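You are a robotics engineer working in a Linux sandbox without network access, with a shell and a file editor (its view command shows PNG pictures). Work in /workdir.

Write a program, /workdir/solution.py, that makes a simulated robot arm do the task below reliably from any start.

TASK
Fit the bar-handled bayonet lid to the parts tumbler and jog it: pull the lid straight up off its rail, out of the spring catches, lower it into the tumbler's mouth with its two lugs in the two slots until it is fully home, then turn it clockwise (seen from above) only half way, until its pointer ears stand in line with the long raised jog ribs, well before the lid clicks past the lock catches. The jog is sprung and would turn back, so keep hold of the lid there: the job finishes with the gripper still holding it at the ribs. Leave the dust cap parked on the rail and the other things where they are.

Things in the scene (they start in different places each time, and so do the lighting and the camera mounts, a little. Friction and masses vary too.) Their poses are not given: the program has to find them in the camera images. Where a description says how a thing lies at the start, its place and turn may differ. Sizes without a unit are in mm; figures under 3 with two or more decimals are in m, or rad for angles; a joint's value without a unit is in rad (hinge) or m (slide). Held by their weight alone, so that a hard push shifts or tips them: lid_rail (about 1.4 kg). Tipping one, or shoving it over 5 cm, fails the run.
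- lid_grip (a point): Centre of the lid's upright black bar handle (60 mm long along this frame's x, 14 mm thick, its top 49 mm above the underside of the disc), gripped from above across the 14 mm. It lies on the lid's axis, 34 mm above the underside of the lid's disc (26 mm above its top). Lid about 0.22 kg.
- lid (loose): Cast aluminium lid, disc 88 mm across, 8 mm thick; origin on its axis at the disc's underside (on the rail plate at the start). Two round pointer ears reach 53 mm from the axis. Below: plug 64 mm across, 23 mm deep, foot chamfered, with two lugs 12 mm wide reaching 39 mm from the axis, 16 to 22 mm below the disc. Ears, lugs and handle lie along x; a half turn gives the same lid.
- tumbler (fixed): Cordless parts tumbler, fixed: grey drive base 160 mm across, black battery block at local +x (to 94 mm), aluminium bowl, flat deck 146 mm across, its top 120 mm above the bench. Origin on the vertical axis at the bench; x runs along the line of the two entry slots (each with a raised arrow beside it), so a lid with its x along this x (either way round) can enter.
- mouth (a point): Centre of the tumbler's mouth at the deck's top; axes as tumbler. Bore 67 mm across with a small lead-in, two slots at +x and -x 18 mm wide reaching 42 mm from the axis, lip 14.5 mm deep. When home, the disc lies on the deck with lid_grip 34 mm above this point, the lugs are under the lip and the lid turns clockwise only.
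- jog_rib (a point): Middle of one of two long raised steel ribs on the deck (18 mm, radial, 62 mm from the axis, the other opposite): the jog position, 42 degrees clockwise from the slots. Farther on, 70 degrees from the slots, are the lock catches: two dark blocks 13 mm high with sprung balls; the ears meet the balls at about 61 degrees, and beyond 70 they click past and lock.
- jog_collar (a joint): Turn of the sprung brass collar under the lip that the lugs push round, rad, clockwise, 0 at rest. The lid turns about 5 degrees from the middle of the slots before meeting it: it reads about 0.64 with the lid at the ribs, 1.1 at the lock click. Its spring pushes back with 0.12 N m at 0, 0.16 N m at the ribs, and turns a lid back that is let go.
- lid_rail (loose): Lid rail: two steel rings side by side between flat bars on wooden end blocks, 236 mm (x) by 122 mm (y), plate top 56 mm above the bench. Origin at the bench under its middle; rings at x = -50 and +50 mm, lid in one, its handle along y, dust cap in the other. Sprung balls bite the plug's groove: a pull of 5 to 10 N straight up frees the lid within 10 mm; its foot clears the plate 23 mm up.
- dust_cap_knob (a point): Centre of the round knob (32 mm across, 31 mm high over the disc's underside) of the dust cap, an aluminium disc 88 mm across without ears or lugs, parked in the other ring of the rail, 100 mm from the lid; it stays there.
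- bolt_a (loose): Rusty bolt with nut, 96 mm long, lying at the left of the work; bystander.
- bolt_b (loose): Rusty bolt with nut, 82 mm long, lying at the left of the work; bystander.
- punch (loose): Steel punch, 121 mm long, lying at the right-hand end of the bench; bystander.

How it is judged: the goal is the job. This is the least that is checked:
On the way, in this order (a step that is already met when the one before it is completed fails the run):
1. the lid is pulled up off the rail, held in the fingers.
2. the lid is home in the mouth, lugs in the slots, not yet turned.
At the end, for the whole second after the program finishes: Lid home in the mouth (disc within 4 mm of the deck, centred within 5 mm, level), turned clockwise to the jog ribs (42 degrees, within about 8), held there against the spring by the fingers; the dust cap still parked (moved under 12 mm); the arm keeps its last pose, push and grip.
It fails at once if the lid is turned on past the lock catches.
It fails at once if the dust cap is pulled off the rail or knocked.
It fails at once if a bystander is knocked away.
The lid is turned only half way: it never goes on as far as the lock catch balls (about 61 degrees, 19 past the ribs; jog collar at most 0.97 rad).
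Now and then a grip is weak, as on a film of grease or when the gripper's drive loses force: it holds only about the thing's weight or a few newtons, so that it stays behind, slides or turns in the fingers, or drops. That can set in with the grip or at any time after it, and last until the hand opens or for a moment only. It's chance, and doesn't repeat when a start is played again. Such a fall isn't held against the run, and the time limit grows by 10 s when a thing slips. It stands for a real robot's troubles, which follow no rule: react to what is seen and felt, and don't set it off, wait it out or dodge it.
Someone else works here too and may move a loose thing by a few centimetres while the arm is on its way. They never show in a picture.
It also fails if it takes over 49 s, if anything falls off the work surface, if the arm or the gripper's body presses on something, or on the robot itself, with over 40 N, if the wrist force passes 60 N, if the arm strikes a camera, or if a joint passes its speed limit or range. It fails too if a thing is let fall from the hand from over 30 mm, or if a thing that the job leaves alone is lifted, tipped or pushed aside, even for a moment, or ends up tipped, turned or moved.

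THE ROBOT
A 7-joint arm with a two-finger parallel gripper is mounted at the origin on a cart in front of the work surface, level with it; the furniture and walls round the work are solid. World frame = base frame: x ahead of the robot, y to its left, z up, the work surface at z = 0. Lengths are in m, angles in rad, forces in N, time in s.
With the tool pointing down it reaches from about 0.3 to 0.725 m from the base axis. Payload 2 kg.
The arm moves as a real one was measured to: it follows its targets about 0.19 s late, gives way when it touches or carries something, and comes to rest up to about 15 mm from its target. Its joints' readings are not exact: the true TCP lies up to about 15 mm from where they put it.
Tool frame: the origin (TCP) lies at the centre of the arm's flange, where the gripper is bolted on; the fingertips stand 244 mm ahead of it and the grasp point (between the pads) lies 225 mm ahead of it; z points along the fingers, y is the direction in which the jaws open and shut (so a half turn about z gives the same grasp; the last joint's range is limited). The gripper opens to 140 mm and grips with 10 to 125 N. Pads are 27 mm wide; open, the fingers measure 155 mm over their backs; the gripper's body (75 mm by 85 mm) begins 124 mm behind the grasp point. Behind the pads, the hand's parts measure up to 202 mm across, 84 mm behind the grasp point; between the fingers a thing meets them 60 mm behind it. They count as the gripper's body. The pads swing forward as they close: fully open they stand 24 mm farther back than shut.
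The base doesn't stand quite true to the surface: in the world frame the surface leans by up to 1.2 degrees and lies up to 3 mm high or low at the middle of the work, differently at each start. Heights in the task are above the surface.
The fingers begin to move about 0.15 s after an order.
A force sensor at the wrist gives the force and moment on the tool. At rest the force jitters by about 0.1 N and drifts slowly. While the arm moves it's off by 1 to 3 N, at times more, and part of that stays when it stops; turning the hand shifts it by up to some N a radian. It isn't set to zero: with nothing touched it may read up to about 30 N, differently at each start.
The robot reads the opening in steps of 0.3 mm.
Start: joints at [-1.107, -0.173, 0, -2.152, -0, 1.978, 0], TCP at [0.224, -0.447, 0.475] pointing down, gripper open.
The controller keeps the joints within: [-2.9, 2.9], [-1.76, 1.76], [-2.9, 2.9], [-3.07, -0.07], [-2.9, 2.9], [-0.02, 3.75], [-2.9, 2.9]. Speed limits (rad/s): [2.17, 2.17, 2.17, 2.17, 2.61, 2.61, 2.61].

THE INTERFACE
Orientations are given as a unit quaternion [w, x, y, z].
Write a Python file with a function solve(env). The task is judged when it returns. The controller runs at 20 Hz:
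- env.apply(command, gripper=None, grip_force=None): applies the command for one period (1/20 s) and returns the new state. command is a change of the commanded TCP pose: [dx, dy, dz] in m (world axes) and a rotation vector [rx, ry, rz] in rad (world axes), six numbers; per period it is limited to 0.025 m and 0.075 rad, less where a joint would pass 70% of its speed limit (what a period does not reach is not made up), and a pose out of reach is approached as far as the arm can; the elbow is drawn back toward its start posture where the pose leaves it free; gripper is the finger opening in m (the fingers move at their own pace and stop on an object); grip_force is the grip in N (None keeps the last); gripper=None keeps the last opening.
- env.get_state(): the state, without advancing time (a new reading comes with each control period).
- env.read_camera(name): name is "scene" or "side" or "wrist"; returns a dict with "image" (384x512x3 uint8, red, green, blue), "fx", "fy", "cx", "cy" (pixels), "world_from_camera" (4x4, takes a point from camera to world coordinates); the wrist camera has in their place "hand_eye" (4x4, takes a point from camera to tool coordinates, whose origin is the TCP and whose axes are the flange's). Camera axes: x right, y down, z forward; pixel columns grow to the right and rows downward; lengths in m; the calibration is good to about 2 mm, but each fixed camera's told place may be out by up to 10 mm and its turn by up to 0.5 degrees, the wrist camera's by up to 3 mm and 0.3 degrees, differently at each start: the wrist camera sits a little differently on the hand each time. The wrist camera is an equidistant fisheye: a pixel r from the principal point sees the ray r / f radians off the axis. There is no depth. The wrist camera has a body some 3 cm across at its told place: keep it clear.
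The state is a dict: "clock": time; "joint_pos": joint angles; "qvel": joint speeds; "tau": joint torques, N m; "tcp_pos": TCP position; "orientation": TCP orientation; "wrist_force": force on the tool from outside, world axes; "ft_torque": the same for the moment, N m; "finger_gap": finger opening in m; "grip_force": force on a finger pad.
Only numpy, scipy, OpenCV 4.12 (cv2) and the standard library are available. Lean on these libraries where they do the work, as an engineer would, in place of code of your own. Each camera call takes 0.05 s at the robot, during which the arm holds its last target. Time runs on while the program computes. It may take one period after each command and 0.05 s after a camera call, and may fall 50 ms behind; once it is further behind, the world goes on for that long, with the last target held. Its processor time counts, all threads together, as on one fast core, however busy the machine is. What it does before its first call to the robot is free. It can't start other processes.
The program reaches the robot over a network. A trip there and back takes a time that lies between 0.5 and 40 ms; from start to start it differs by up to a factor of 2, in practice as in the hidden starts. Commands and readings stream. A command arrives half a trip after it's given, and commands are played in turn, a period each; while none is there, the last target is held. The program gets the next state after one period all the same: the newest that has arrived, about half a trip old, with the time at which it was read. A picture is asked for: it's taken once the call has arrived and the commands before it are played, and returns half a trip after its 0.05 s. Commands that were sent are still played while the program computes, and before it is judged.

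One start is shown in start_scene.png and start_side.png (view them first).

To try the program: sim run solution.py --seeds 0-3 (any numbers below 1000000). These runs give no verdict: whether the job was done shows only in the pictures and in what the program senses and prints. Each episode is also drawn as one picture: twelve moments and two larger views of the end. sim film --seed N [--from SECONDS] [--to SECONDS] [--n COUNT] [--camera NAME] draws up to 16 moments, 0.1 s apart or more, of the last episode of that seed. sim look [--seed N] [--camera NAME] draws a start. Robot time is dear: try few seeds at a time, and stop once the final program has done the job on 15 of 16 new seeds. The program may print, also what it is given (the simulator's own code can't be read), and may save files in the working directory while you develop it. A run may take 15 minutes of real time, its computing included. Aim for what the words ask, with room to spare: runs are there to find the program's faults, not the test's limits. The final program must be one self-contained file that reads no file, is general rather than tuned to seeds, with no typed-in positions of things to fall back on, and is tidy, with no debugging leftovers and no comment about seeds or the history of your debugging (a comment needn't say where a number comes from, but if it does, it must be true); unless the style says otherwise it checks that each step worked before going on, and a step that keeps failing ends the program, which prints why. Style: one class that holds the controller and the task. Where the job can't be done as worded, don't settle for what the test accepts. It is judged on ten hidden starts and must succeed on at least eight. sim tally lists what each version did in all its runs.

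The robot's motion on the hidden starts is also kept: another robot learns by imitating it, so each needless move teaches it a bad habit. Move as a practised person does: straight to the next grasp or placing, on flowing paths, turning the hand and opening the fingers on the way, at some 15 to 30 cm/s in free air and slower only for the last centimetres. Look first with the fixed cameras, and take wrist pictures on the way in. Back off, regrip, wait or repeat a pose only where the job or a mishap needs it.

View /workdir/start_scene.png

View /workdir/start_side.png

```bash
cd /workdir; ls -la; sim --help; sim run --help; sim look --help; sim film --help; nproc; python3 -c "import scipy,cv2,numpy;print(scipy.__version__,cv2.__version__,numpy.__version__)"
```

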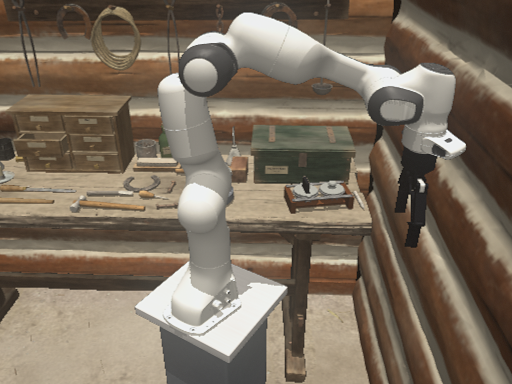

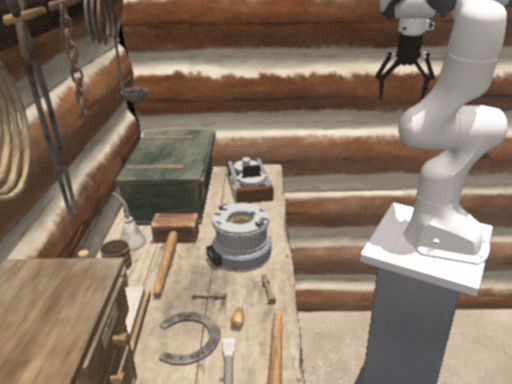

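```text
total 612
drwxr-xr-x  3 agent agent   4096 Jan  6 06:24 .
drwxr-xr-x 23 root  root    4096 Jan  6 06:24 ..
drwxr-xr-x  2 agent agent   4096 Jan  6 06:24 pics
-rw-r--r--  1 agent agent 275981 Jan  1  1970 start_scene.png
-rw-r--r--  1 agent agent 334540 Jan  1  1970 start_side.png
usage: sim [-h] {run,look,film,tally} ...

positional arguments:
  {run,look,film,tally}

options:
  -h, --help            show this help message and exit
usage: sim run [-h] [--seeds SEEDS] [--film] program

positional arguments:
  program

options:
  -h, --help     show this help message and exit
  --seeds SEEDS
  --film
usage: sim look [-h] [--seed SEED] [--camera CAMERA]

options:
  -h, --help       show this help message and exit
  --seed SEED
  --camera CAMERA
usage: sim film [-h] [--seed SEED] [--from START] [--to STOP] [--n N]
                [--camera CAMERA]

options:
  -h, --help       show this help message and exit
  --seed SEED
  --from START
  --to STOP
  --n N
  --camera CAMERA
4
1.16.1 4.12.0 2.3.5
```

```bash
cd /workdir; mkdir -p d; cat > cap.py <<'E'
import numpy as np, pickle, cv2, os
def solve(env):
    s=env.get_state(); out={'s':s}
    for n in ('scene','side','wrist'):
        out[n]=env.read_camera(n)
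    k=len([f for f in os.listdir('d') if f.startswith('start')])
    pickle.dump(out,open(f'd/start{k}.pkl','wb'))
    np.set_printoptions(precision=4,suppress=True)
    if k==0: print(s)
    for n in ('scene','side','wrist'):
        print(n,{a:b for a,b in out[n].items() if a!='image'})
E
time sim run cap.py --seeds 0-2; ls d pics
```

```text
seed 0: ran (1.52 s)
  peaks (forces smoothed over 0.04 s; joint_speed as a share of its limit): {'wrist_N': 0.04, 'joint_speed': 0.0}
  printed:
    scene {'fx': 472.1114685016041, 'fy': 472.1114685016041, 'cx': 250.03884557131227, 'cy': 186.30138365510484, 'world_from_camera': array([[ 0.5223, -0.4287,  0.7372, -0.7855],
           [-0.8517, -0.2199,  0.4756, -0.653 ],
           [-0.0418, -0.8763, -0.48  ,  0.9113],
           [ 0.    ,  0.    ,  0.    ,  1.    ]])}
    side {'fx': 452.09040929967074, 'fy': 452.09040929967074, 'cx': 259.7375712550407, 'cy': 192.26174475693895, 'world_from_camera': array([[-0.8567, -0.2305,  0.4615, -0.1465],
           [-0.5156,  0.4126, -0.751 ,  1.1599],
           [-0.0173, -0.8813, -0.4723,  0.7211],
           [ 0.    ,  0.    ,  0.    ,  1.    ]])}
    wrist {'fx': 297.3186396354542, 'fy': 297.3186396354542, 'cx': 253.33400050420735, 'cy': 192.50184147555183, 'hand_eye': array([[ 0.0001,  0.9801,  0.1987, -0.066 ],
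           [-1.    ,  0.    ,  0.0002,  0.0133],
           [ 0.0002, -0.1987,  0.9801,  0.0194],
           [ 0.    ,  0.    ,  0.    ,  1.    ]])}
seed 1: ran (1.51 s)
  peaks (forces smoothed over 0.04 s; joint_speed as a share of its limit): {'wrist_N': 0.05, 'joint_speed': 0.0}
  printed:
    {'clock': 0.0, 'joint_pos': array([-1.107 , -0.1741,  0.0001, -2.1509,  0.    ,  1.9786, -0.    ]), 'qvel': array([-0.002 , -0.0001,  0.0021,  0.0023,  0.0017,  0.0026,  0.001 ]), 'tau': array([  0.3642, -24.9986,   0.2844,  23.7385,   0.6927,   2.5004,
            -0.038 ]), 'tcp_pos': array([ 0.2237, -0.4472,  0.4758]), 'orientation': array([ 0.0005,  0.8507, -0.5256,  0.0007]), 'wrist_force': array([  2.0739, -13.3365,  -6.0346]), 'ft_torque': array([ 0.0295, -0.0005, -0.0043]), 'grip_force': 0.0, 'finger_gap': 0.139988}
    scene {'fx': 472.1114685016041, 'fy': 472.1114685016041, 'cx': 250.03884557131227, 'cy': 186.30138365510484, 'world_from_camera': array([[ 0.5354, -0.4225,  0.7313, -0.7525],
           [-0.8445, -0.2543,  0.4713, -0.6222],
           [-0.0132, -0.8699, -0.493 ,  0.9374],
           [ 0.    ,  0.    ,  0.    ,  1.    ]])}
    side {'fx': 452.09040929967074, 'fy': 452.09040929967074, 'cx': 259.7375712550407, 'cy': 192.26174475693895, 'world_from_camera': array([[-0.8662, -0.2505,  0.4323, -0.1168],
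           [-0.4995,  0.4169, -0.7594,  1.1732],
           [ 0.01  , -0.8738, -0.4862,  0.7395],
           [ 0.    ,  0.    ,  0.    ,  1.    ]])}
    wrist {'fx': 297.3186396354542, 'fy': 297.3186396354542, 'cx': 253.33400050420735, 'cy': 192.50184147555183, 'hand_eye': array([[ 0.0001,  0.9801,  0.1987, -0.066 ],
           [-1.    ,  0.    ,  0.0002,  0.0133],
           [ 0.0002, -0.1987,  0.9801,  0.0194],
           [ 0.    ,  0.    ,  0.    ,  1.    ]])}
seed 2: ran (1.53 s)
  peaks (forces smoothed over 0.04 s; joint_speed as a share of its limit): {'wrist_N': 0.04, 'joint_speed': 0.0}
  printed:
    scene {'fx': 472.1114685016041, 'fy': 472.1114685016041, 'cx': 250.03884557131227, 'cy': 186.30138365510484, 'world_from_camera': array([[ 0.537 , -0.4062,  0.7394, -0.795 ],
           [-0.8435, -0.2478,  0.4765, -0.6525],
           [-0.0103, -0.8795, -0.4757,  0.9055],
           [ 0.    ,  0.    ,  0.    ,  1.    ]])}
    side {'fx': 452.09040929967074, 'fy': 452.09040929967074, 'cx': 259.7375712550407, 'cy': 192.26174475693895, 'world_from_camera': array([[-0.8523, -0.2244,  0.4725, -0.1254],
           [-0.5218,  0.4272, -0.7384,  1.1597],
           [-0.0362, -0.8759, -0.4812,  0.7377],
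           [ 0.    ,  0.    ,  0.    ,  1.    ]])}
    wrist {'fx': 297.3186396354542, 'fy': 297.3186396354542, 'cx': 253.33400050420735, 'cy': 192.50184147555183, 'hand_eye': array([[ 0.0001,  0.9801,  0.1987, -0.066 ],
           [-1.    ,  0.    ,  0.0002,  0.0133],
           [ 0.0002, -0.1987,  0.9801,  0.0194],
           [ 0.    ,  0.    ,  0.    ,  1.    ]])}
3 run
d:
start0.pkl
start1.pkl
start2.pkl

pics:

real	0m7.517s
user	0m0.024s
sys	0m0.000s
```

```bash
cd /workdir; cat > v.py <<'E'
import pickle,cv2,numpy as np
rows=[]
for k in range(3):
    d=pickle.load(open(f'd/start{k}.pkl','rb'))
    a=cv2.resize(d['scene']['image'][140:260,200:400],None,fx=4,fy=4,interpolation=cv2.INTER_CUBIC)
    b=cv2.resize(d['side']['image'][140:300,170:330],None,fx=3,fy=3,interpolation=cv2.INTER_CUBIC)
    c=cv2.resize(d['wrist']['image'],(640,480))
    rows.append(np.hstack([a,b,c]))
cv2.imwrite('v.png',np.vstack(rows)[...,::-1])
E
python3 v.py; sim look --seed 5; sim look --seed 5 --camera wrist; ls pics
```

View /workdir/v.png

```text
picture: /workdir/pics/look_1.png
picture: /workdir/pics/look_2.png
look_1.png
look_2.png
```

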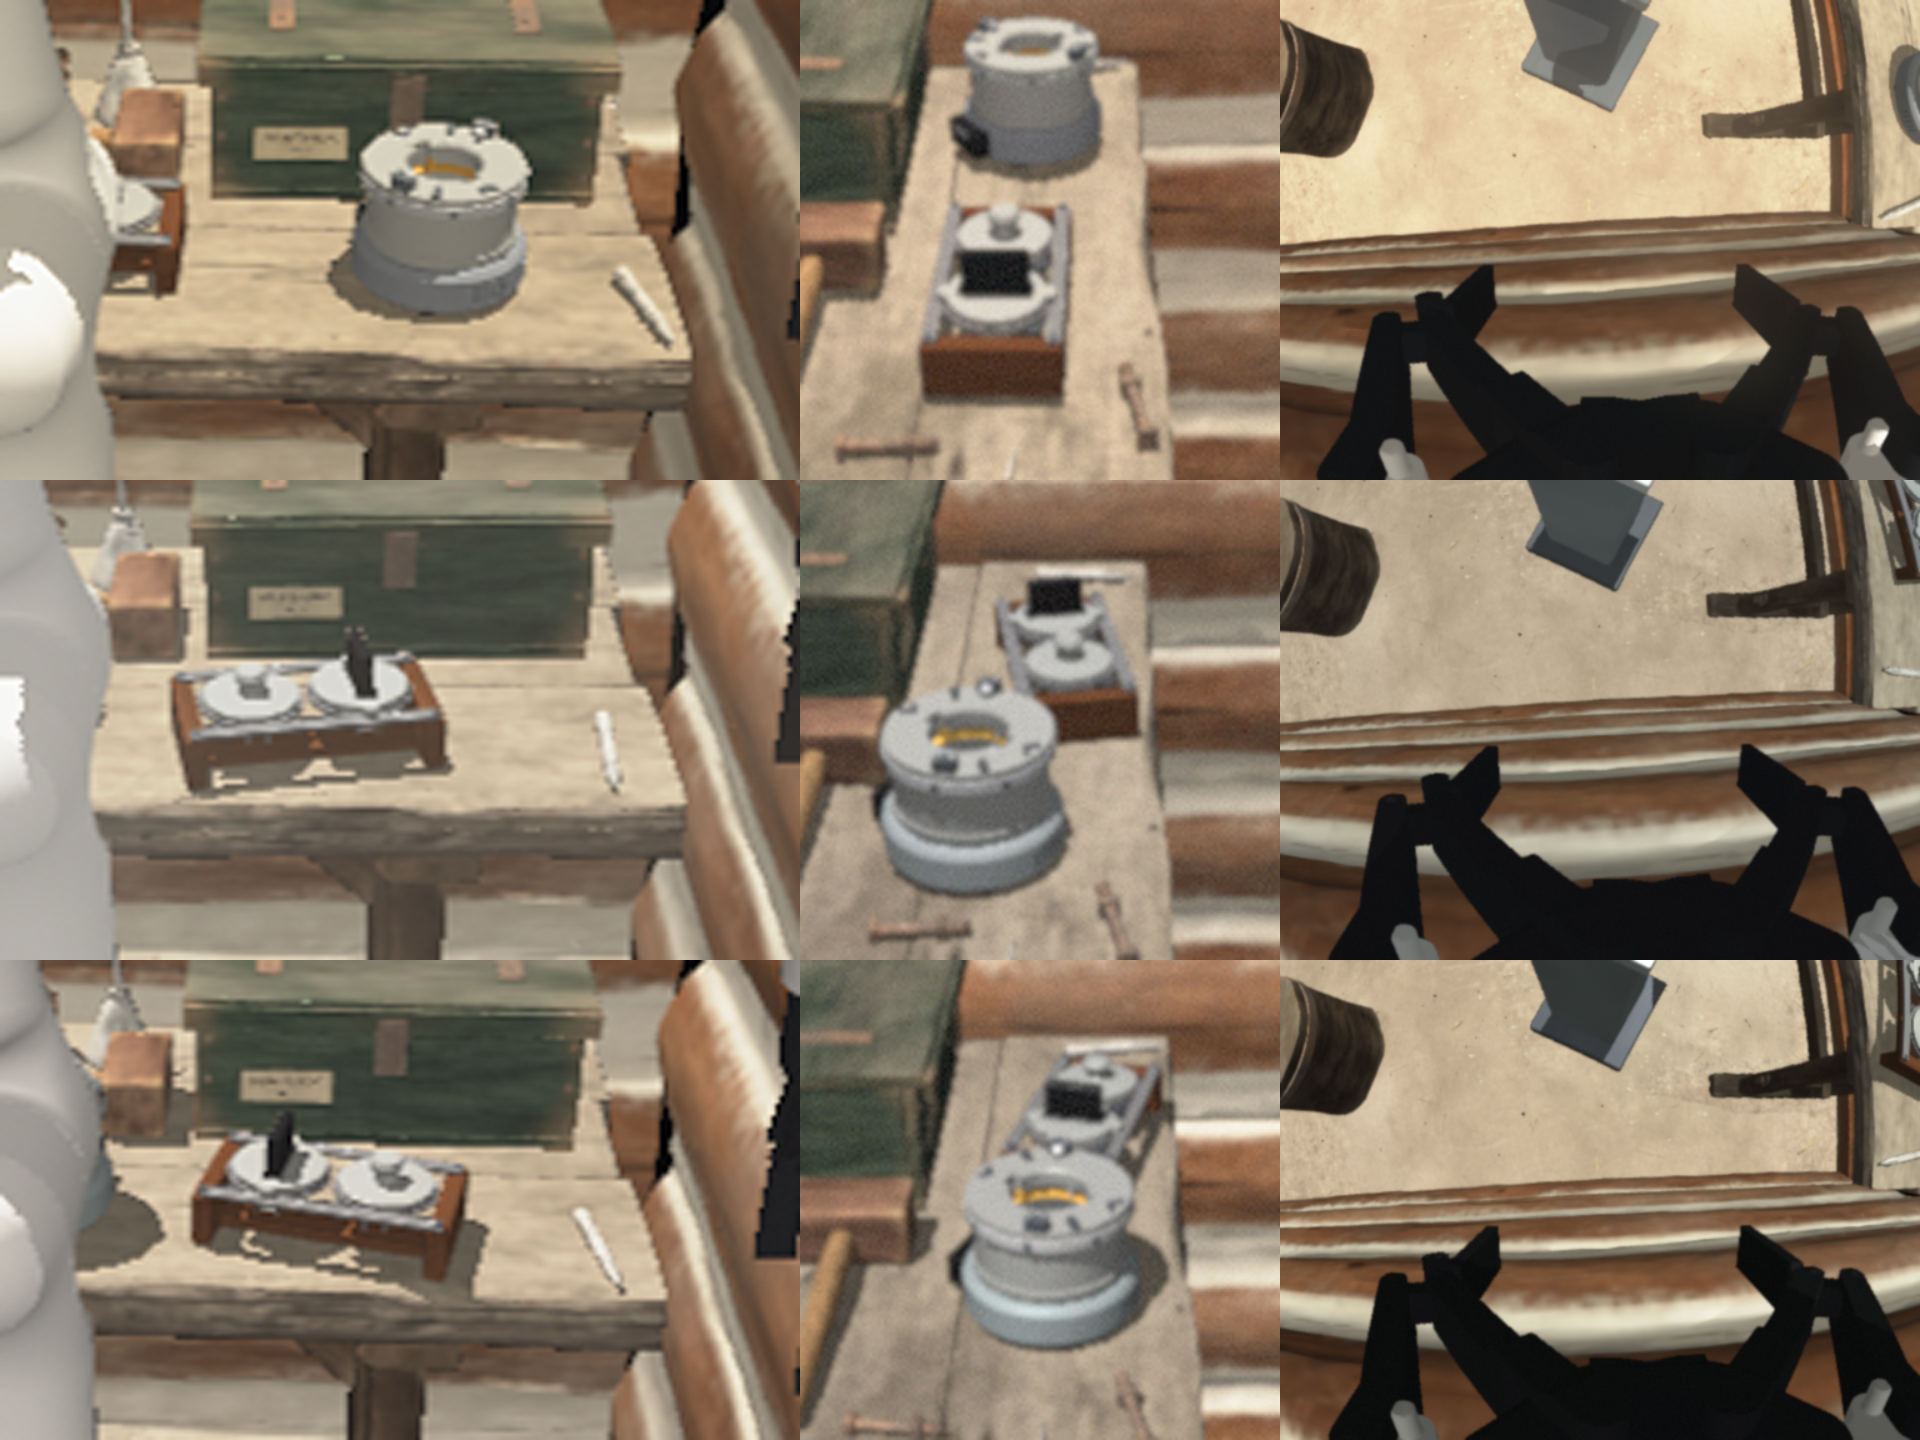

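```bash
cd /workdir; sed -i '/print/d;/for n in (.scene.,.side.,.wrist.):$/{x;s/^/x/;/xx/{x;d};x}' cap.py; cat cap.py; sim run cap.py --seeds 3-11 | grep -c ran; cat > v.py <<'E'
import pickle,cv2,numpy as np
def rect(c,z,x0=0.15,x1=0.85,y0=-0.4,y1=0.5,res=0.002):
    xs=np.arange(x1,x0,-res); ys=np.arange(y1,y0,-res)
    X,Y=np.meshgrid(xs,ys,indexing='ij')
    T=np.linalg.inv(c['world_from_camera'])
    P=np.stack([X,Y,np.full_like(X,z)],-1)@T[:3,:3].T+T[:3,3]
    u=c['fx']*P[...,0]/P[...,2]+c['cx'];v=c['fy']*P[...,1]/P[...,2]+c['cy']
    return cv2.remap(c['image'],u.astype('f4'),v.astype('f4'),cv2.INTER_CUBIC)
ims=[]
for k in range(12):
    d=pickle.load(open(f'd/start{k}.pkl','rb'))
    ims.append(np.hstack([rect(d['scene'],.09),rect(d['side'],.09)]))
cv2.imwrite('v.png',np.vstack([np.hstack(ims[i:i+2]) for i in range(0,12,2)])[...,::-1])
E
python3 v.py
```

View /workdir/v.png

```text
import numpy as np, pickle, cv2, os
def solve(env):
    s=env.get_state(); out={'s':s}
    for n in ('scene','side','wrist'):
        out[n]=env.read_camera(n)
    k=len([f for f in os.listdir('d') if f.startswith('start')])
    pickle.dump(out,open(f'd/start{k}.pkl','wb'))
9
```

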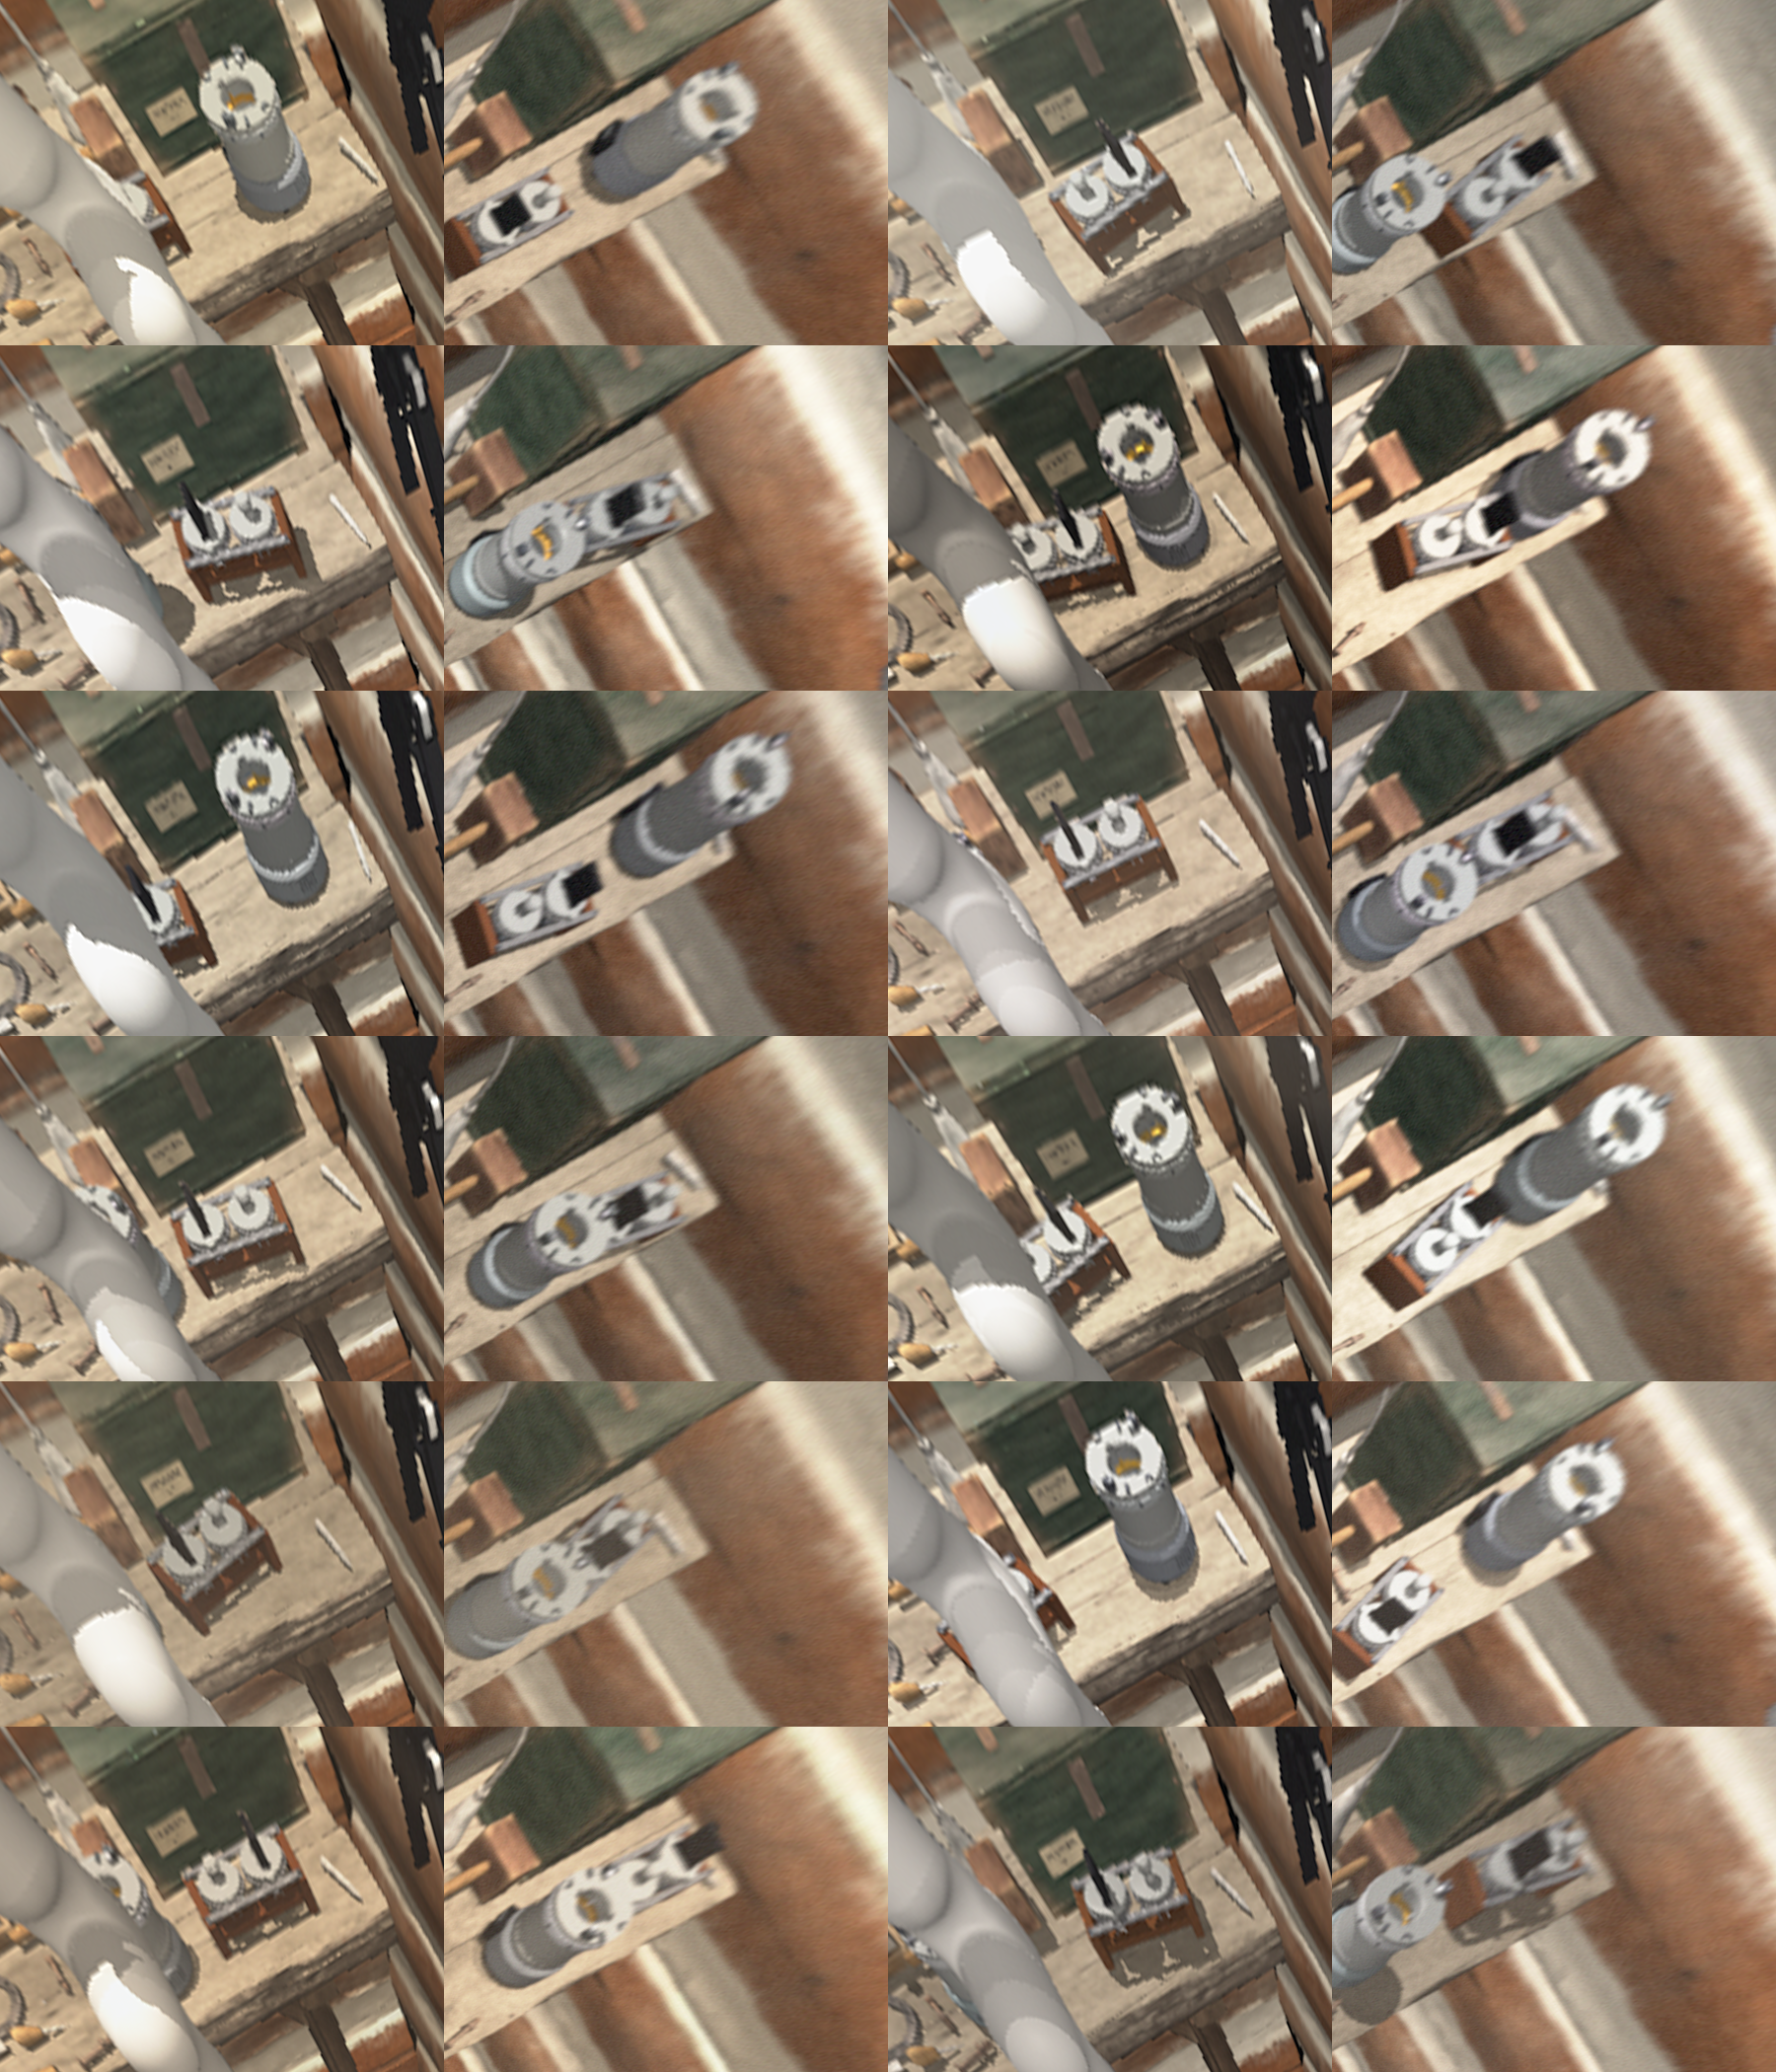

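```bash
cd /workdir; cat > survey.py <<'E'
import numpy as np, pickle
from scipy.spatial.transform import Rotation as R
def solve(env):
    s=env.get_state(); log=[]; pics=[]
    p=np.array(s['tcp_pos']); q=s['orientation']; r=R.from_quat([*q[1:],q[0]])
    def down(y): return R.from_euler('z',y)*R.from_euler('x',np.pi)
    def go(p1,yaw,T,grip=None,wait=15,force=None):
        nonlocal p,r
        p0=p.copy(); r0=r; dv=(down(yaw)*r.inv()).as_rotvec(); n=int(T*20)
        for i in range(1,n+wait+1):
            t=min(1,i/n); u=t*t*(3-2*t)
            pn=p0+u*(np.array(p1)-p0); rn=R.from_rotvec(dv*u)*r0
            s=env.apply([*(pn-p),*(rn*r.inv()).as_rotvec()],gripper=grip,grip_force=force); p,r=pn,rn
            log.append((s,p.copy(),r.as_quat()))
            if i==n*2//3: pic('mv')
        pic('rest')
    def pic(tag):
        a=env.get_state(); c=env.read_camera('wrist'); pics.append((tag,a,env.get_state(),c))
    go([0.52,0.0,0.50],0.5,2.5,0.07)
    go([0.605,-0.006,0.45],0.5,1.2)
    go([0.605,-0.006,0.40],0.5,1.0)
    go([0.45,0.25,0.47],0.5,1.8)
    go([0.414,0.366,0.42],0.5,1.2)
    go([0.414,0.366,0.37],0.5,1.0,0.05)
    pickle.dump((log,pics),open('d/survey.pkl','wb'))
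E
sim run survey.py --seeds 0; cat > v.py <<'E'
import pickle,cv2,numpy as np
import matplotlib; matplotlib.use('Agg'); import matplotlib.pyplot as plt
E
python3 v.py; cat > v.py <<'E'
import pickle,cv2,numpy as np
from scipy.spatial.transform import Rotation as R
np.set_printoptions(precision=1,suppress=True,linewidth=200)
log,pics=pickle.load(open('d/survey.pkl','rb'))
ims=[p[3]['image'] for p in pics]
cv2.imwrite('v.png',np.vstack([np.hstack(ims[i:i+4]) for i in range(0,12,4)])[...,::-1])
for p in pics: print(p[0],p[1]['clock'],p[2]['clock'])
for s,p,q in log[::3]:
    o=s['orientation']
    print('%.3f'%s['clock'],p*1e3,(s['tcp_pos']-p)*1e3,np.degrees((R.from_quat([*o[1:],o[0]])*R.from_quat(q).inv()).as_rotvec()),s['wrist_force'],s['ft_torque']*100,round(s['finger_gap'],4))
E
python3 v.py
```

View /workdir/v.png

```text
seed 0: ran (15.4 s)
  peaks (forces smoothed over 0.04 s; joint_speed as a share of its limit): {'wrist_N': 2.06, 'joint_speed': 0.22}
seed 0 drawn, picture: /workdir/pics/film_13_0.png
1 run
mv 1.6417 1.7167
rest 3.3167 3.3917
mv 4.1917 4.2667
rest 5.4167 5.4917
mv 6.1417 6.2167
rest 7.3167 7.3917
mv 8.5917 8.6667
rest 10.0167 10.0917
mv 10.8917 10.9667
rest 12.1167 12.1917
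mv 12.8417 12.9167
rest 14.0167 14.0917
0.042 [ 224.1 -446.7  475.9] [-0.3 -0.5 -0. ] [-0.  -0.  -0.1] [  7.6  13.8 -23.3] [42.2 -2.  12.8] 0.14
0.192 [ 229.2 -439.1  476.3] [-5.2 -8.  -0.4] [-0.   0.  -1.7] [  7.   14.1 -23.4] [38.3  0.3 11.4] 0.1359
0.342 [ 239.6 -423.4  477.1] [-12.  -21.9  -1.3] [-0.   0.  -4.3] [  6.   14.  -23.1] [34.2  5.   9.9] 0.0989
0.492 [ 254.6 -400.7  478.3] [-16.3 -36.8  -3.2] [-0.   0.2 -6.5] [  6.9  13.8 -23.2] [31.4  3.5 11.4] 0.0702
0.642 [ 273.4 -372.2  479.9] [-18.8 -47.8  -4.8] [-0.1  0.4 -8.3] [  6.2  15.1 -23.2] [30.6 -0.4 10. ] 0.0702
0.792 [ 295.4 -339.1  481.7] [-20.7 -55.   -5. ] [-0.5  0.6 -9.7] [  5.3  14.4 -24.6] [31.8 -1.5  9.1] 0.0702
0.942 [ 319.6 -302.5  483.6] [-22.4 -59.1  -4.7] [ -0.7   0.5 -10.8] [  5.2  12.1 -24.8] [30.6 -2.3  7.5] 0.0702
1.092 [ 345.4 -263.7  485.8] [-24.1 -60.8  -4.4] [ -0.8   0.4 -11.6] [  5.3  13.9 -23.4] [29.8 -2.9  6. ] 0.0702
1.242 [ 371.9 -223.6  487.9] [-25.4 -60.7  -4.1] [ -0.9   0.2 -12.1] [  4.1  14.9 -23.8] [28.3 -4.2  6.1] 0.0702
1.392 [ 398.4 -183.5  490.1] [-26.4 -59.   -3.9] [ -1.   -0.  -12.2] [  5.1  15.2 -24.2] [26.1 -4.9  3.8] 0.0702
1.542 [ 424.2 -144.6  492.2] [-28.  -55.4  -5.2] [ -1.1  -0.2 -12.1] [  4.1  15.1 -23.6] [23.  -9.   2.6] 0.0702
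1.767 [ 448.4 -108.1  494.2] [-22.3 -29.8  -4.4] [-1.5 -0.6 -7.8] [  4.3  16.9 -24.8] [ 40.5 -17.3   2.9] 0.0702
1.917 [470.3 -75.  495.9] [-30.3 -35.7  -3.3] [-1.6 -1.  -9.4] [  4.9  12.5 -23. ] [18.5 -4.2 -1.7] 0.0702
2.067 [489.2 -46.5 497.5] [-33.2 -39.6  -2.7] [-1.4 -1.3 -9.4] [  3.8  10.9 -24.2] [ 9.3 -4.7 -1.7] 0.0702
2.217 [504.2 -23.8 498.7] [-29.1 -32.5  -2.4] [-0.9 -1.5 -8.1] [  2.1  11.2 -23.1] [ 14.6 -10.5  -2.8] 0.0702
2.367 [514.6  -8.1 499.6] [-22.6 -21.6  -2.4] [-0.1 -1.6 -6.3] [  3.   12.7 -24.3] [ 15.  -15.7  -1.9] 0.0702
2.517 [519.6  -0.5 500. ] [-14.7 -10.9  -2.2] [ 0.3 -1.5 -4. ] [  3.1  11.7 -23.9] [ 11.3 -18.5  -3.3] 0.0702
2.667 [520.   0. 500.] [-6.4 -0.9 -2.2] [ 0.4 -1.4 -1.9] [  3.9  12.3 -23.8] [ 11.2 -21.   -4.1] 0.0702
2.817 [520.   0. 500.] [-2.5  2.1 -2.7] [ 0.5 -1.2 -1.1] [  3.9  11.8 -23.7] [  6.7 -18.9  -5.8] 0.0702
2.967 [520.   0. 500.] [-1.6  0.8 -2.7] [ 0.5 -1.2 -0.9] [  3.8  11.6 -23.2] [  1.5 -18.8  -5.9] 0.0702
3.117 [520.   0. 500.] [-1.6 -0.  -2.4] [ 0.6 -1.2 -0.9] [  4.   11.4 -23.9] [  1.3 -19.3  -5.9] 0.0702
3.267 [520.   0. 500.] [-1.8  0.1 -2.2] [ 0.6 -1.2 -0.8] [  4.   11.6 -23.4] [  1.4 -18.5  -5.2] 0.0702
3.492 [521.7  -0.1 499. ] [-3.5  0.3 -1.1] [ 0.6 -1.2 -0.7] [  3.5  11.6 -23.6] [  1.7 -17.8  -5.6] 0.0702
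3.642 [529.5  -0.7 494.4] [-11.    0.8   3.2] [ 0.6 -1.2 -0.6] [  3.1  11.3 -24. ] [  1.4 -16.1  -6. ] 0.0702
3.792 [542.   -1.6 487. ] [-20.5   1.3   8.8] [ 0.6 -1.  -0.4] [  3.2  11.1 -23.2] [  2.4 -15.1  -5.2] 0.0702
3.942 [557.2  -2.6 478.1] [-28.    1.3  12.9] [ 0.6 -0.6 -0.2] [  2.6  12.2 -24.2] [  2.4 -16.6  -5.2] 0.0702
4.092 [573.   -3.7 468.8] [-31.7   0.8  14.8] [ 0.6 -0.   0.1] [  3.4  11.1 -23.1] [  2.4 -19.9  -6. ] 0.0702
4.317 [587.5  -4.8 460.3] [-23.1  -0.7   9.1] [0.8 0.2 0.5] [  3.9  11.5 -23.8] [ -0.8 -32.   -6.6] 0.0702
4.467 [598.7  -5.6 453.7] [-22.2  -0.9   7.5] [0.9 0.5 0.6] [  3.6  12.1 -24.5] [ -1.2 -28.   -7.3] 0.0702
4.617 [604.6  -6.  450.3] [-17.8  -1.    5.6] [0.9 0.5 0.6] [  3.3  11.1 -23.6] [  0.  -27.3  -6.3] 0.0702
4.767 [605.  -6. 450.] [-9.9 -1.4  1.4] [1.  0.5 0.6] [  3.1  10.4 -23.6] [ -2.  -31.7  -6.8] 0.0702
4.917 [605.  -6. 450.] [-5.5 -1.7 -1.1] [1.  0.6 0.6] [  3.9  11.5 -23.6] [ -1.1 -31.   -6.7] 0.0702
5.067 [605.  -6. 450.] [-4.3 -1.6 -1.1] [1.  0.6 0.6] [  3.5  11.1 -24. ] [ -0.7 -27.8  -7.7] 0.0702
5.217 [605.  -6. 450.] [-4.  -1.4 -0.5] [0.9 0.5 0.6] [  3.4  11.  -23.3] [ -0.6 -27.5  -7.3] 0.0702
5.367 [605.  -6. 450.] [-3.9 -1.3 -0.4] [0.8 0.5 0.6] [  3.4  11.3 -23.4] [ -0.8 -26.2  -7.6] 0.0702
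5.592 [605.   -6.  448.6] [-3.9 -1.3  0.9] [0.8 0.5 0.6] [  3.   11.3 -23.6] [ -0.4 -26.1  -6.8] 0.0702
5.742 [605.   -6.  442.2] [-3.9 -1.3  7.1] [0.7 0.5 0.6] [  3.6  11.2 -23.1] [  0.1 -25.8  -7.3] 0.0702
5.892 [605.   -6.  432.4] [-3.1 -1.4 14.9] [0.7 0.5 0.6] [  3.3  10.8 -22.7] [  0.8 -26.4  -7.7] 0.0702
6.042 [605.   -6.  421.3] [-0.9 -1.5 19.5] [0.7 0.5 0.6] [  4.1  11.3 -22.7] [  1.9 -29.7  -7.6] 0.0702
6.267 [605.   -6.  410.8] [ 1.  -1.5 12.4] [0.8 0.6 0.5] [  2.5  10.7 -23.9] [ -0.9 -28.7  -7.8] 0.0702
6.417 [605.  -6. 403.] [ 1.3 -1.5 11.3] [0.8 0.7 0.5] [  2.7  11.6 -24. ] [ -0.8 -27.6  -6. ] 0.0702
6.567 [605.  -6. 400.] [ 1.3 -1.5  8.1] [0.7 0.7 0.5] [  2.7  10.7 -23.9] [  0.6 -28.8  -7.1] 0.0702
6.717 [605.  -6. 400.] [ 1.1 -1.5  3.4] [0.7 0.7 0.5] [  3.7  11.4 -23.5] [  2.2 -28.   -6.7] 0.0702
6.867 [605.  -6. 400.] [ 1.1 -1.4  2.1] [0.7 0.8 0.5] [  3.2  11.7 -23.7] [  0.8 -26.7  -7. ] 0.0702
7.017 [605.  -6. 400.] [ 1.1 -1.4  2.1] [0.6 0.7 0.5] [  3.1  11.7 -23.6] [  1.6 -27.   -7.3] 0.0702
7.167 [605.  -6. 400.] [ 1.1 -1.4  2. ] [0.6 0.7 0.5] [  3.2  11.9 -23.3] [  1.9 -27.5  -7.2] 0.0702
7.317 [605.  -6. 400.] [ 1.2 -1.4  2. ] [0.5 0.7 0.5] [  3.3  11.7 -23.6] [  2.3 -27.9  -7.4] 0.0702
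7.542 [602.   -1.  401.4] [ 4.2 -6.3  0.6] [0.5 0.7 0.5] [  3.5  12.  -23.6] [  0.9 -28.5  -7.3] 0.0702
7.692 [593.5  13.  405.2] [ 12.6 -18.2  -3.3] [0.5 0.7 0.6] [  3.4  11.4 -23.3] [ -4.5 -30.4  -7.8] 0.0702
7.842 [580.8  34.  410.9] [ 23.7 -30.1  -9.4] [0.4 0.9 0.7] [  4.5  11.  -23.4] [ -6.3 -34.8  -8. ] 0.0702
7.992 [564.8  60.4 418.1] [ 32.6 -38.  -13.9] [0.4 0.9 0.7] [  2.3   9.8 -24.1] [ -5.4 -35.1  -8.1] 0.0702
8.142 [546.7  90.3 426.3] [ 38.2 -41.3 -15.3] [0.3 0.7 0.8] [  2.5  10.4 -23.6] [  0.1 -32.4  -8.3] 0.0702
8.292 [527.5 122.  435. ] [ 40.7 -42.  -15.1] [0.1 0.3 1. ] [  5.   11.2 -24.2] [  3.  -29.1  -7.1] 0.0702
8.442 [508.3 153.7 443.7] [ 40.8 -40.9 -14.7] [-0.  -0.2  1.1] [  2.4  10.5 -23.4] [  6.6 -25.7  -6.9] 0.0702
8.592 [490.2 183.6 451.9] [ 38.6 -38.1 -14.1] [-0.2 -0.5  1.2] [  3.5  11.2 -24.8] [  7.6 -23.2  -6.7] 0.0702
8.817 [474.2 210.  459.1] [ 27.3 -23.5  -9.3] [-0.3 -0.8  1.3] [  3.   12.6 -24.6] [ 17.7 -17.4  -5.1] 0.0702
8.967 [461.5 231.  464.8] [ 27.8 -27.5  -9.9] [-0.3 -0.8  1.1] [  2.8   9.2 -22.3] [  1.4 -23.1  -7. ] 0.0702
9.117 [453.  245.  468.6] [ 23.5 -20.6  -8.4] [-0.2 -0.7  1.1] [  2.7  10.8 -22.7] [ 11.3 -21.2  -5.7] 0.0702
9.267 [450. 250. 470.] [14.9 -7.4 -5.1] [-0.2 -0.8  1.2] [  3.9  12.  -23.2] [ 18.6 -16.6  -5.2] 0.0702
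9.417 [450. 250. 470.] [ 8.5  1.7 -2.2] [-0.2 -0.9  1.2] [  3.   11.8 -23.2] [ 15.7 -17.1  -5. ] 0.0702
9.567 [450. 250. 470.] [ 7.5  3.  -1.7] [-0.2 -1.   1.1] [  3.5  11.3 -23.6] [  9.4 -19.1  -5.9] 0.0702
9.717 [450. 250. 470.] [ 8.2  1.4 -1.8] [-0.2 -0.9  0.9] [  3.2  10.8 -23.9] [  5.4 -21.7  -5.7] 0.0702
9.867 [450. 250. 470.] [ 8.5  0.7 -1.8] [-0.1 -0.9  0.9] [  3.5  10.9 -23.8] [  6.  -24.   -6.2] 0.0702
10.017 [450. 250. 470.] [ 8.4  0.9 -1.8] [-0.1 -0.9  0.9] [  3.1  11.1 -23.6] [  6.2 -20.8  -6.2] 0.0702
10.242 [448.5 255.  467.9] [ 9.7 -3.8  0.4] [-0.  -0.8  0.9] [  3.4  11.2 -23.2] [  5.2 -23.3  -5.7] 0.0702
10.392 [444.4 268.1 462.2] [ 12.5 -15.1   5.6] [-0.  -0.8  0.9] [  3.9  11.1 -23.9] [ -0.3 -26.5  -6.4] 0.0702
10.542 [438.6 286.7 454.2] [ 13.  -25.7  11.6] [-0.1 -0.5  0.8] [  4.7  10.3 -22.8] [  1.2 -25.8  -6.7] 0.0702
10.692 [432. 308. 445.] [ 11.6 -32.4  16. ] [-0.3 -0.1  0.8] [  4.8  10.3 -21.9] [  3.9 -25.7  -7.1] 0.0702
10.842 [425.4 329.3 435.8] [  9.6 -33.8  16.9] [-0.3  0.2  0.8] [  3.1  10.3 -24.4] [ 10.1 -27.2  -6.9] 0.0702
11.067 [419.6 347.9 427.8] [  3.2 -22.3   8.7] [-0.1  0.5  0.8] [  3.7  12.5 -24.7] [ 23.7 -22.2  -5.9] 0.0702
11.217 [415.5 361.  422.1] [  2.7 -23.7   7.4] [-0.1  0.7  0.7] [  2.4  12.  -25.1] [  5.5 -30.   -6.8] 0.0702
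11.367 [414. 366. 420.] [  0.6 -16.9   4.6] [0.1 0.8 0.6] [  3.   11.  -23.5] [ 10.1 -29.5  -7.5] 0.0702
11.517 [414. 366. 420.] [-2.3 -7.5  0.9] [0.2 1.  0.6] [  3.1  11.8 -24.4] [ 14.7 -29.3  -7.9] 0.0702
11.667 [414. 366. 420.] [-2.9 -4.3 -0.4] [0.2 1.1 0.6] [  3.2  11.5 -23.3] [ 11.3 -29.8  -7. ] 0.0702
11.817 [414. 366. 420.] [-1.9 -4.9 -0.1] [0.2 1.  0.5] [  3.5  11.1 -23.5] [  8.  -32.9  -7.7] 0.0702
11.967 [414. 366. 420.] [-1.3 -5.4  0.2] [0.3 1.  0.4] [  3.9  11.5 -23.6] [  7.2 -32.9  -8. ] 0.0702
12.117 [414. 366. 420.] [-1.3 -5.3  0.2] [0.3 1.  0.4] [  4.   11.5 -23.7] [  7.6 -33.1  -8.3] 0.0702
12.342 [414. 366. 417.] [-1.5 -5.1  3.2] [0.2 1.  0.4] [  3.8  11.5 -23.6] [  8.4 -31.7  -7.3] 0.0702
12.492 [414.  366.  409.2] [-1.3 -5.  10.5] [0.2 1.  0.4] [  3.6  12.  -23.1] [  7.  -31.6  -7.7] 0.0502
12.642 [414.  366.  398.7] [-0.  -4.  17.4] [0.3 1.  0.4] [  3.1  11.8 -22.8] [  8.4 -31.   -7.7] 0.0499
12.792 [414.  366.  387.6] [ 1.7 -2.7 20.1] [0.4 1.  0.5] [  3.2  12.2 -23.3] [  9.3 -33.3  -7.3] 0.0499
13.017 [414.  366.  377.8] [ 2.6 -2.  12.3] [0.3 1.1 0.5] [  4.2  10.4 -24.4] [  6.2 -33.6  -6.7] 0.0499
13.167 [414.  366.  371.4] [ 2.9 -1.8 11.3] [0.3 1.2 0.5] [  3.2  11.6 -23. ] [  8.7 -32.1  -7.6] 0.0499
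13.317 [414. 366. 370.] [ 2.8 -1.8  6.6] [0.3 1.2 0.5] [  3.5  10.8 -23.7] [  6.5 -31.4  -7.4] 0.0499
13.467 [414. 366. 370.] [ 2.8 -1.8  2.8] [0.2 1.2 0.5] [  2.7  11.9 -23.5] [  8.8 -29.2  -7.5] 0.0499
13.617 [414. 366. 370.] [ 2.8 -1.7  2.3] [0.2 1.2 0.5] [  3.1  11.8 -23.4] [  9.9 -31.7  -8.6] 0.0499
13.767 [414. 366. 370.] [ 2.8 -1.7  2.3] [0.2 1.2 0.5] [  3.1  11.7 -23.2] [  8.7 -32.9  -7.3] 0.0499
13.917 [414. 366. 370.] [ 2.8 -1.7  2.3] [0.2 1.2 0.5] [  2.9  11.6 -23.4] [  9.8 -31.8  -7.6] 0.0499
Traceback (most recent call last):
  File "/workdir/v.py", line 2, in <module>
    import matplotlib; matplotlib.use('Agg'); import matplotlib.pyplot as plt
    ^^^^^^^^^^^^^^^^^
ModuleNotFoundError: No module named 'matplotlib'
```

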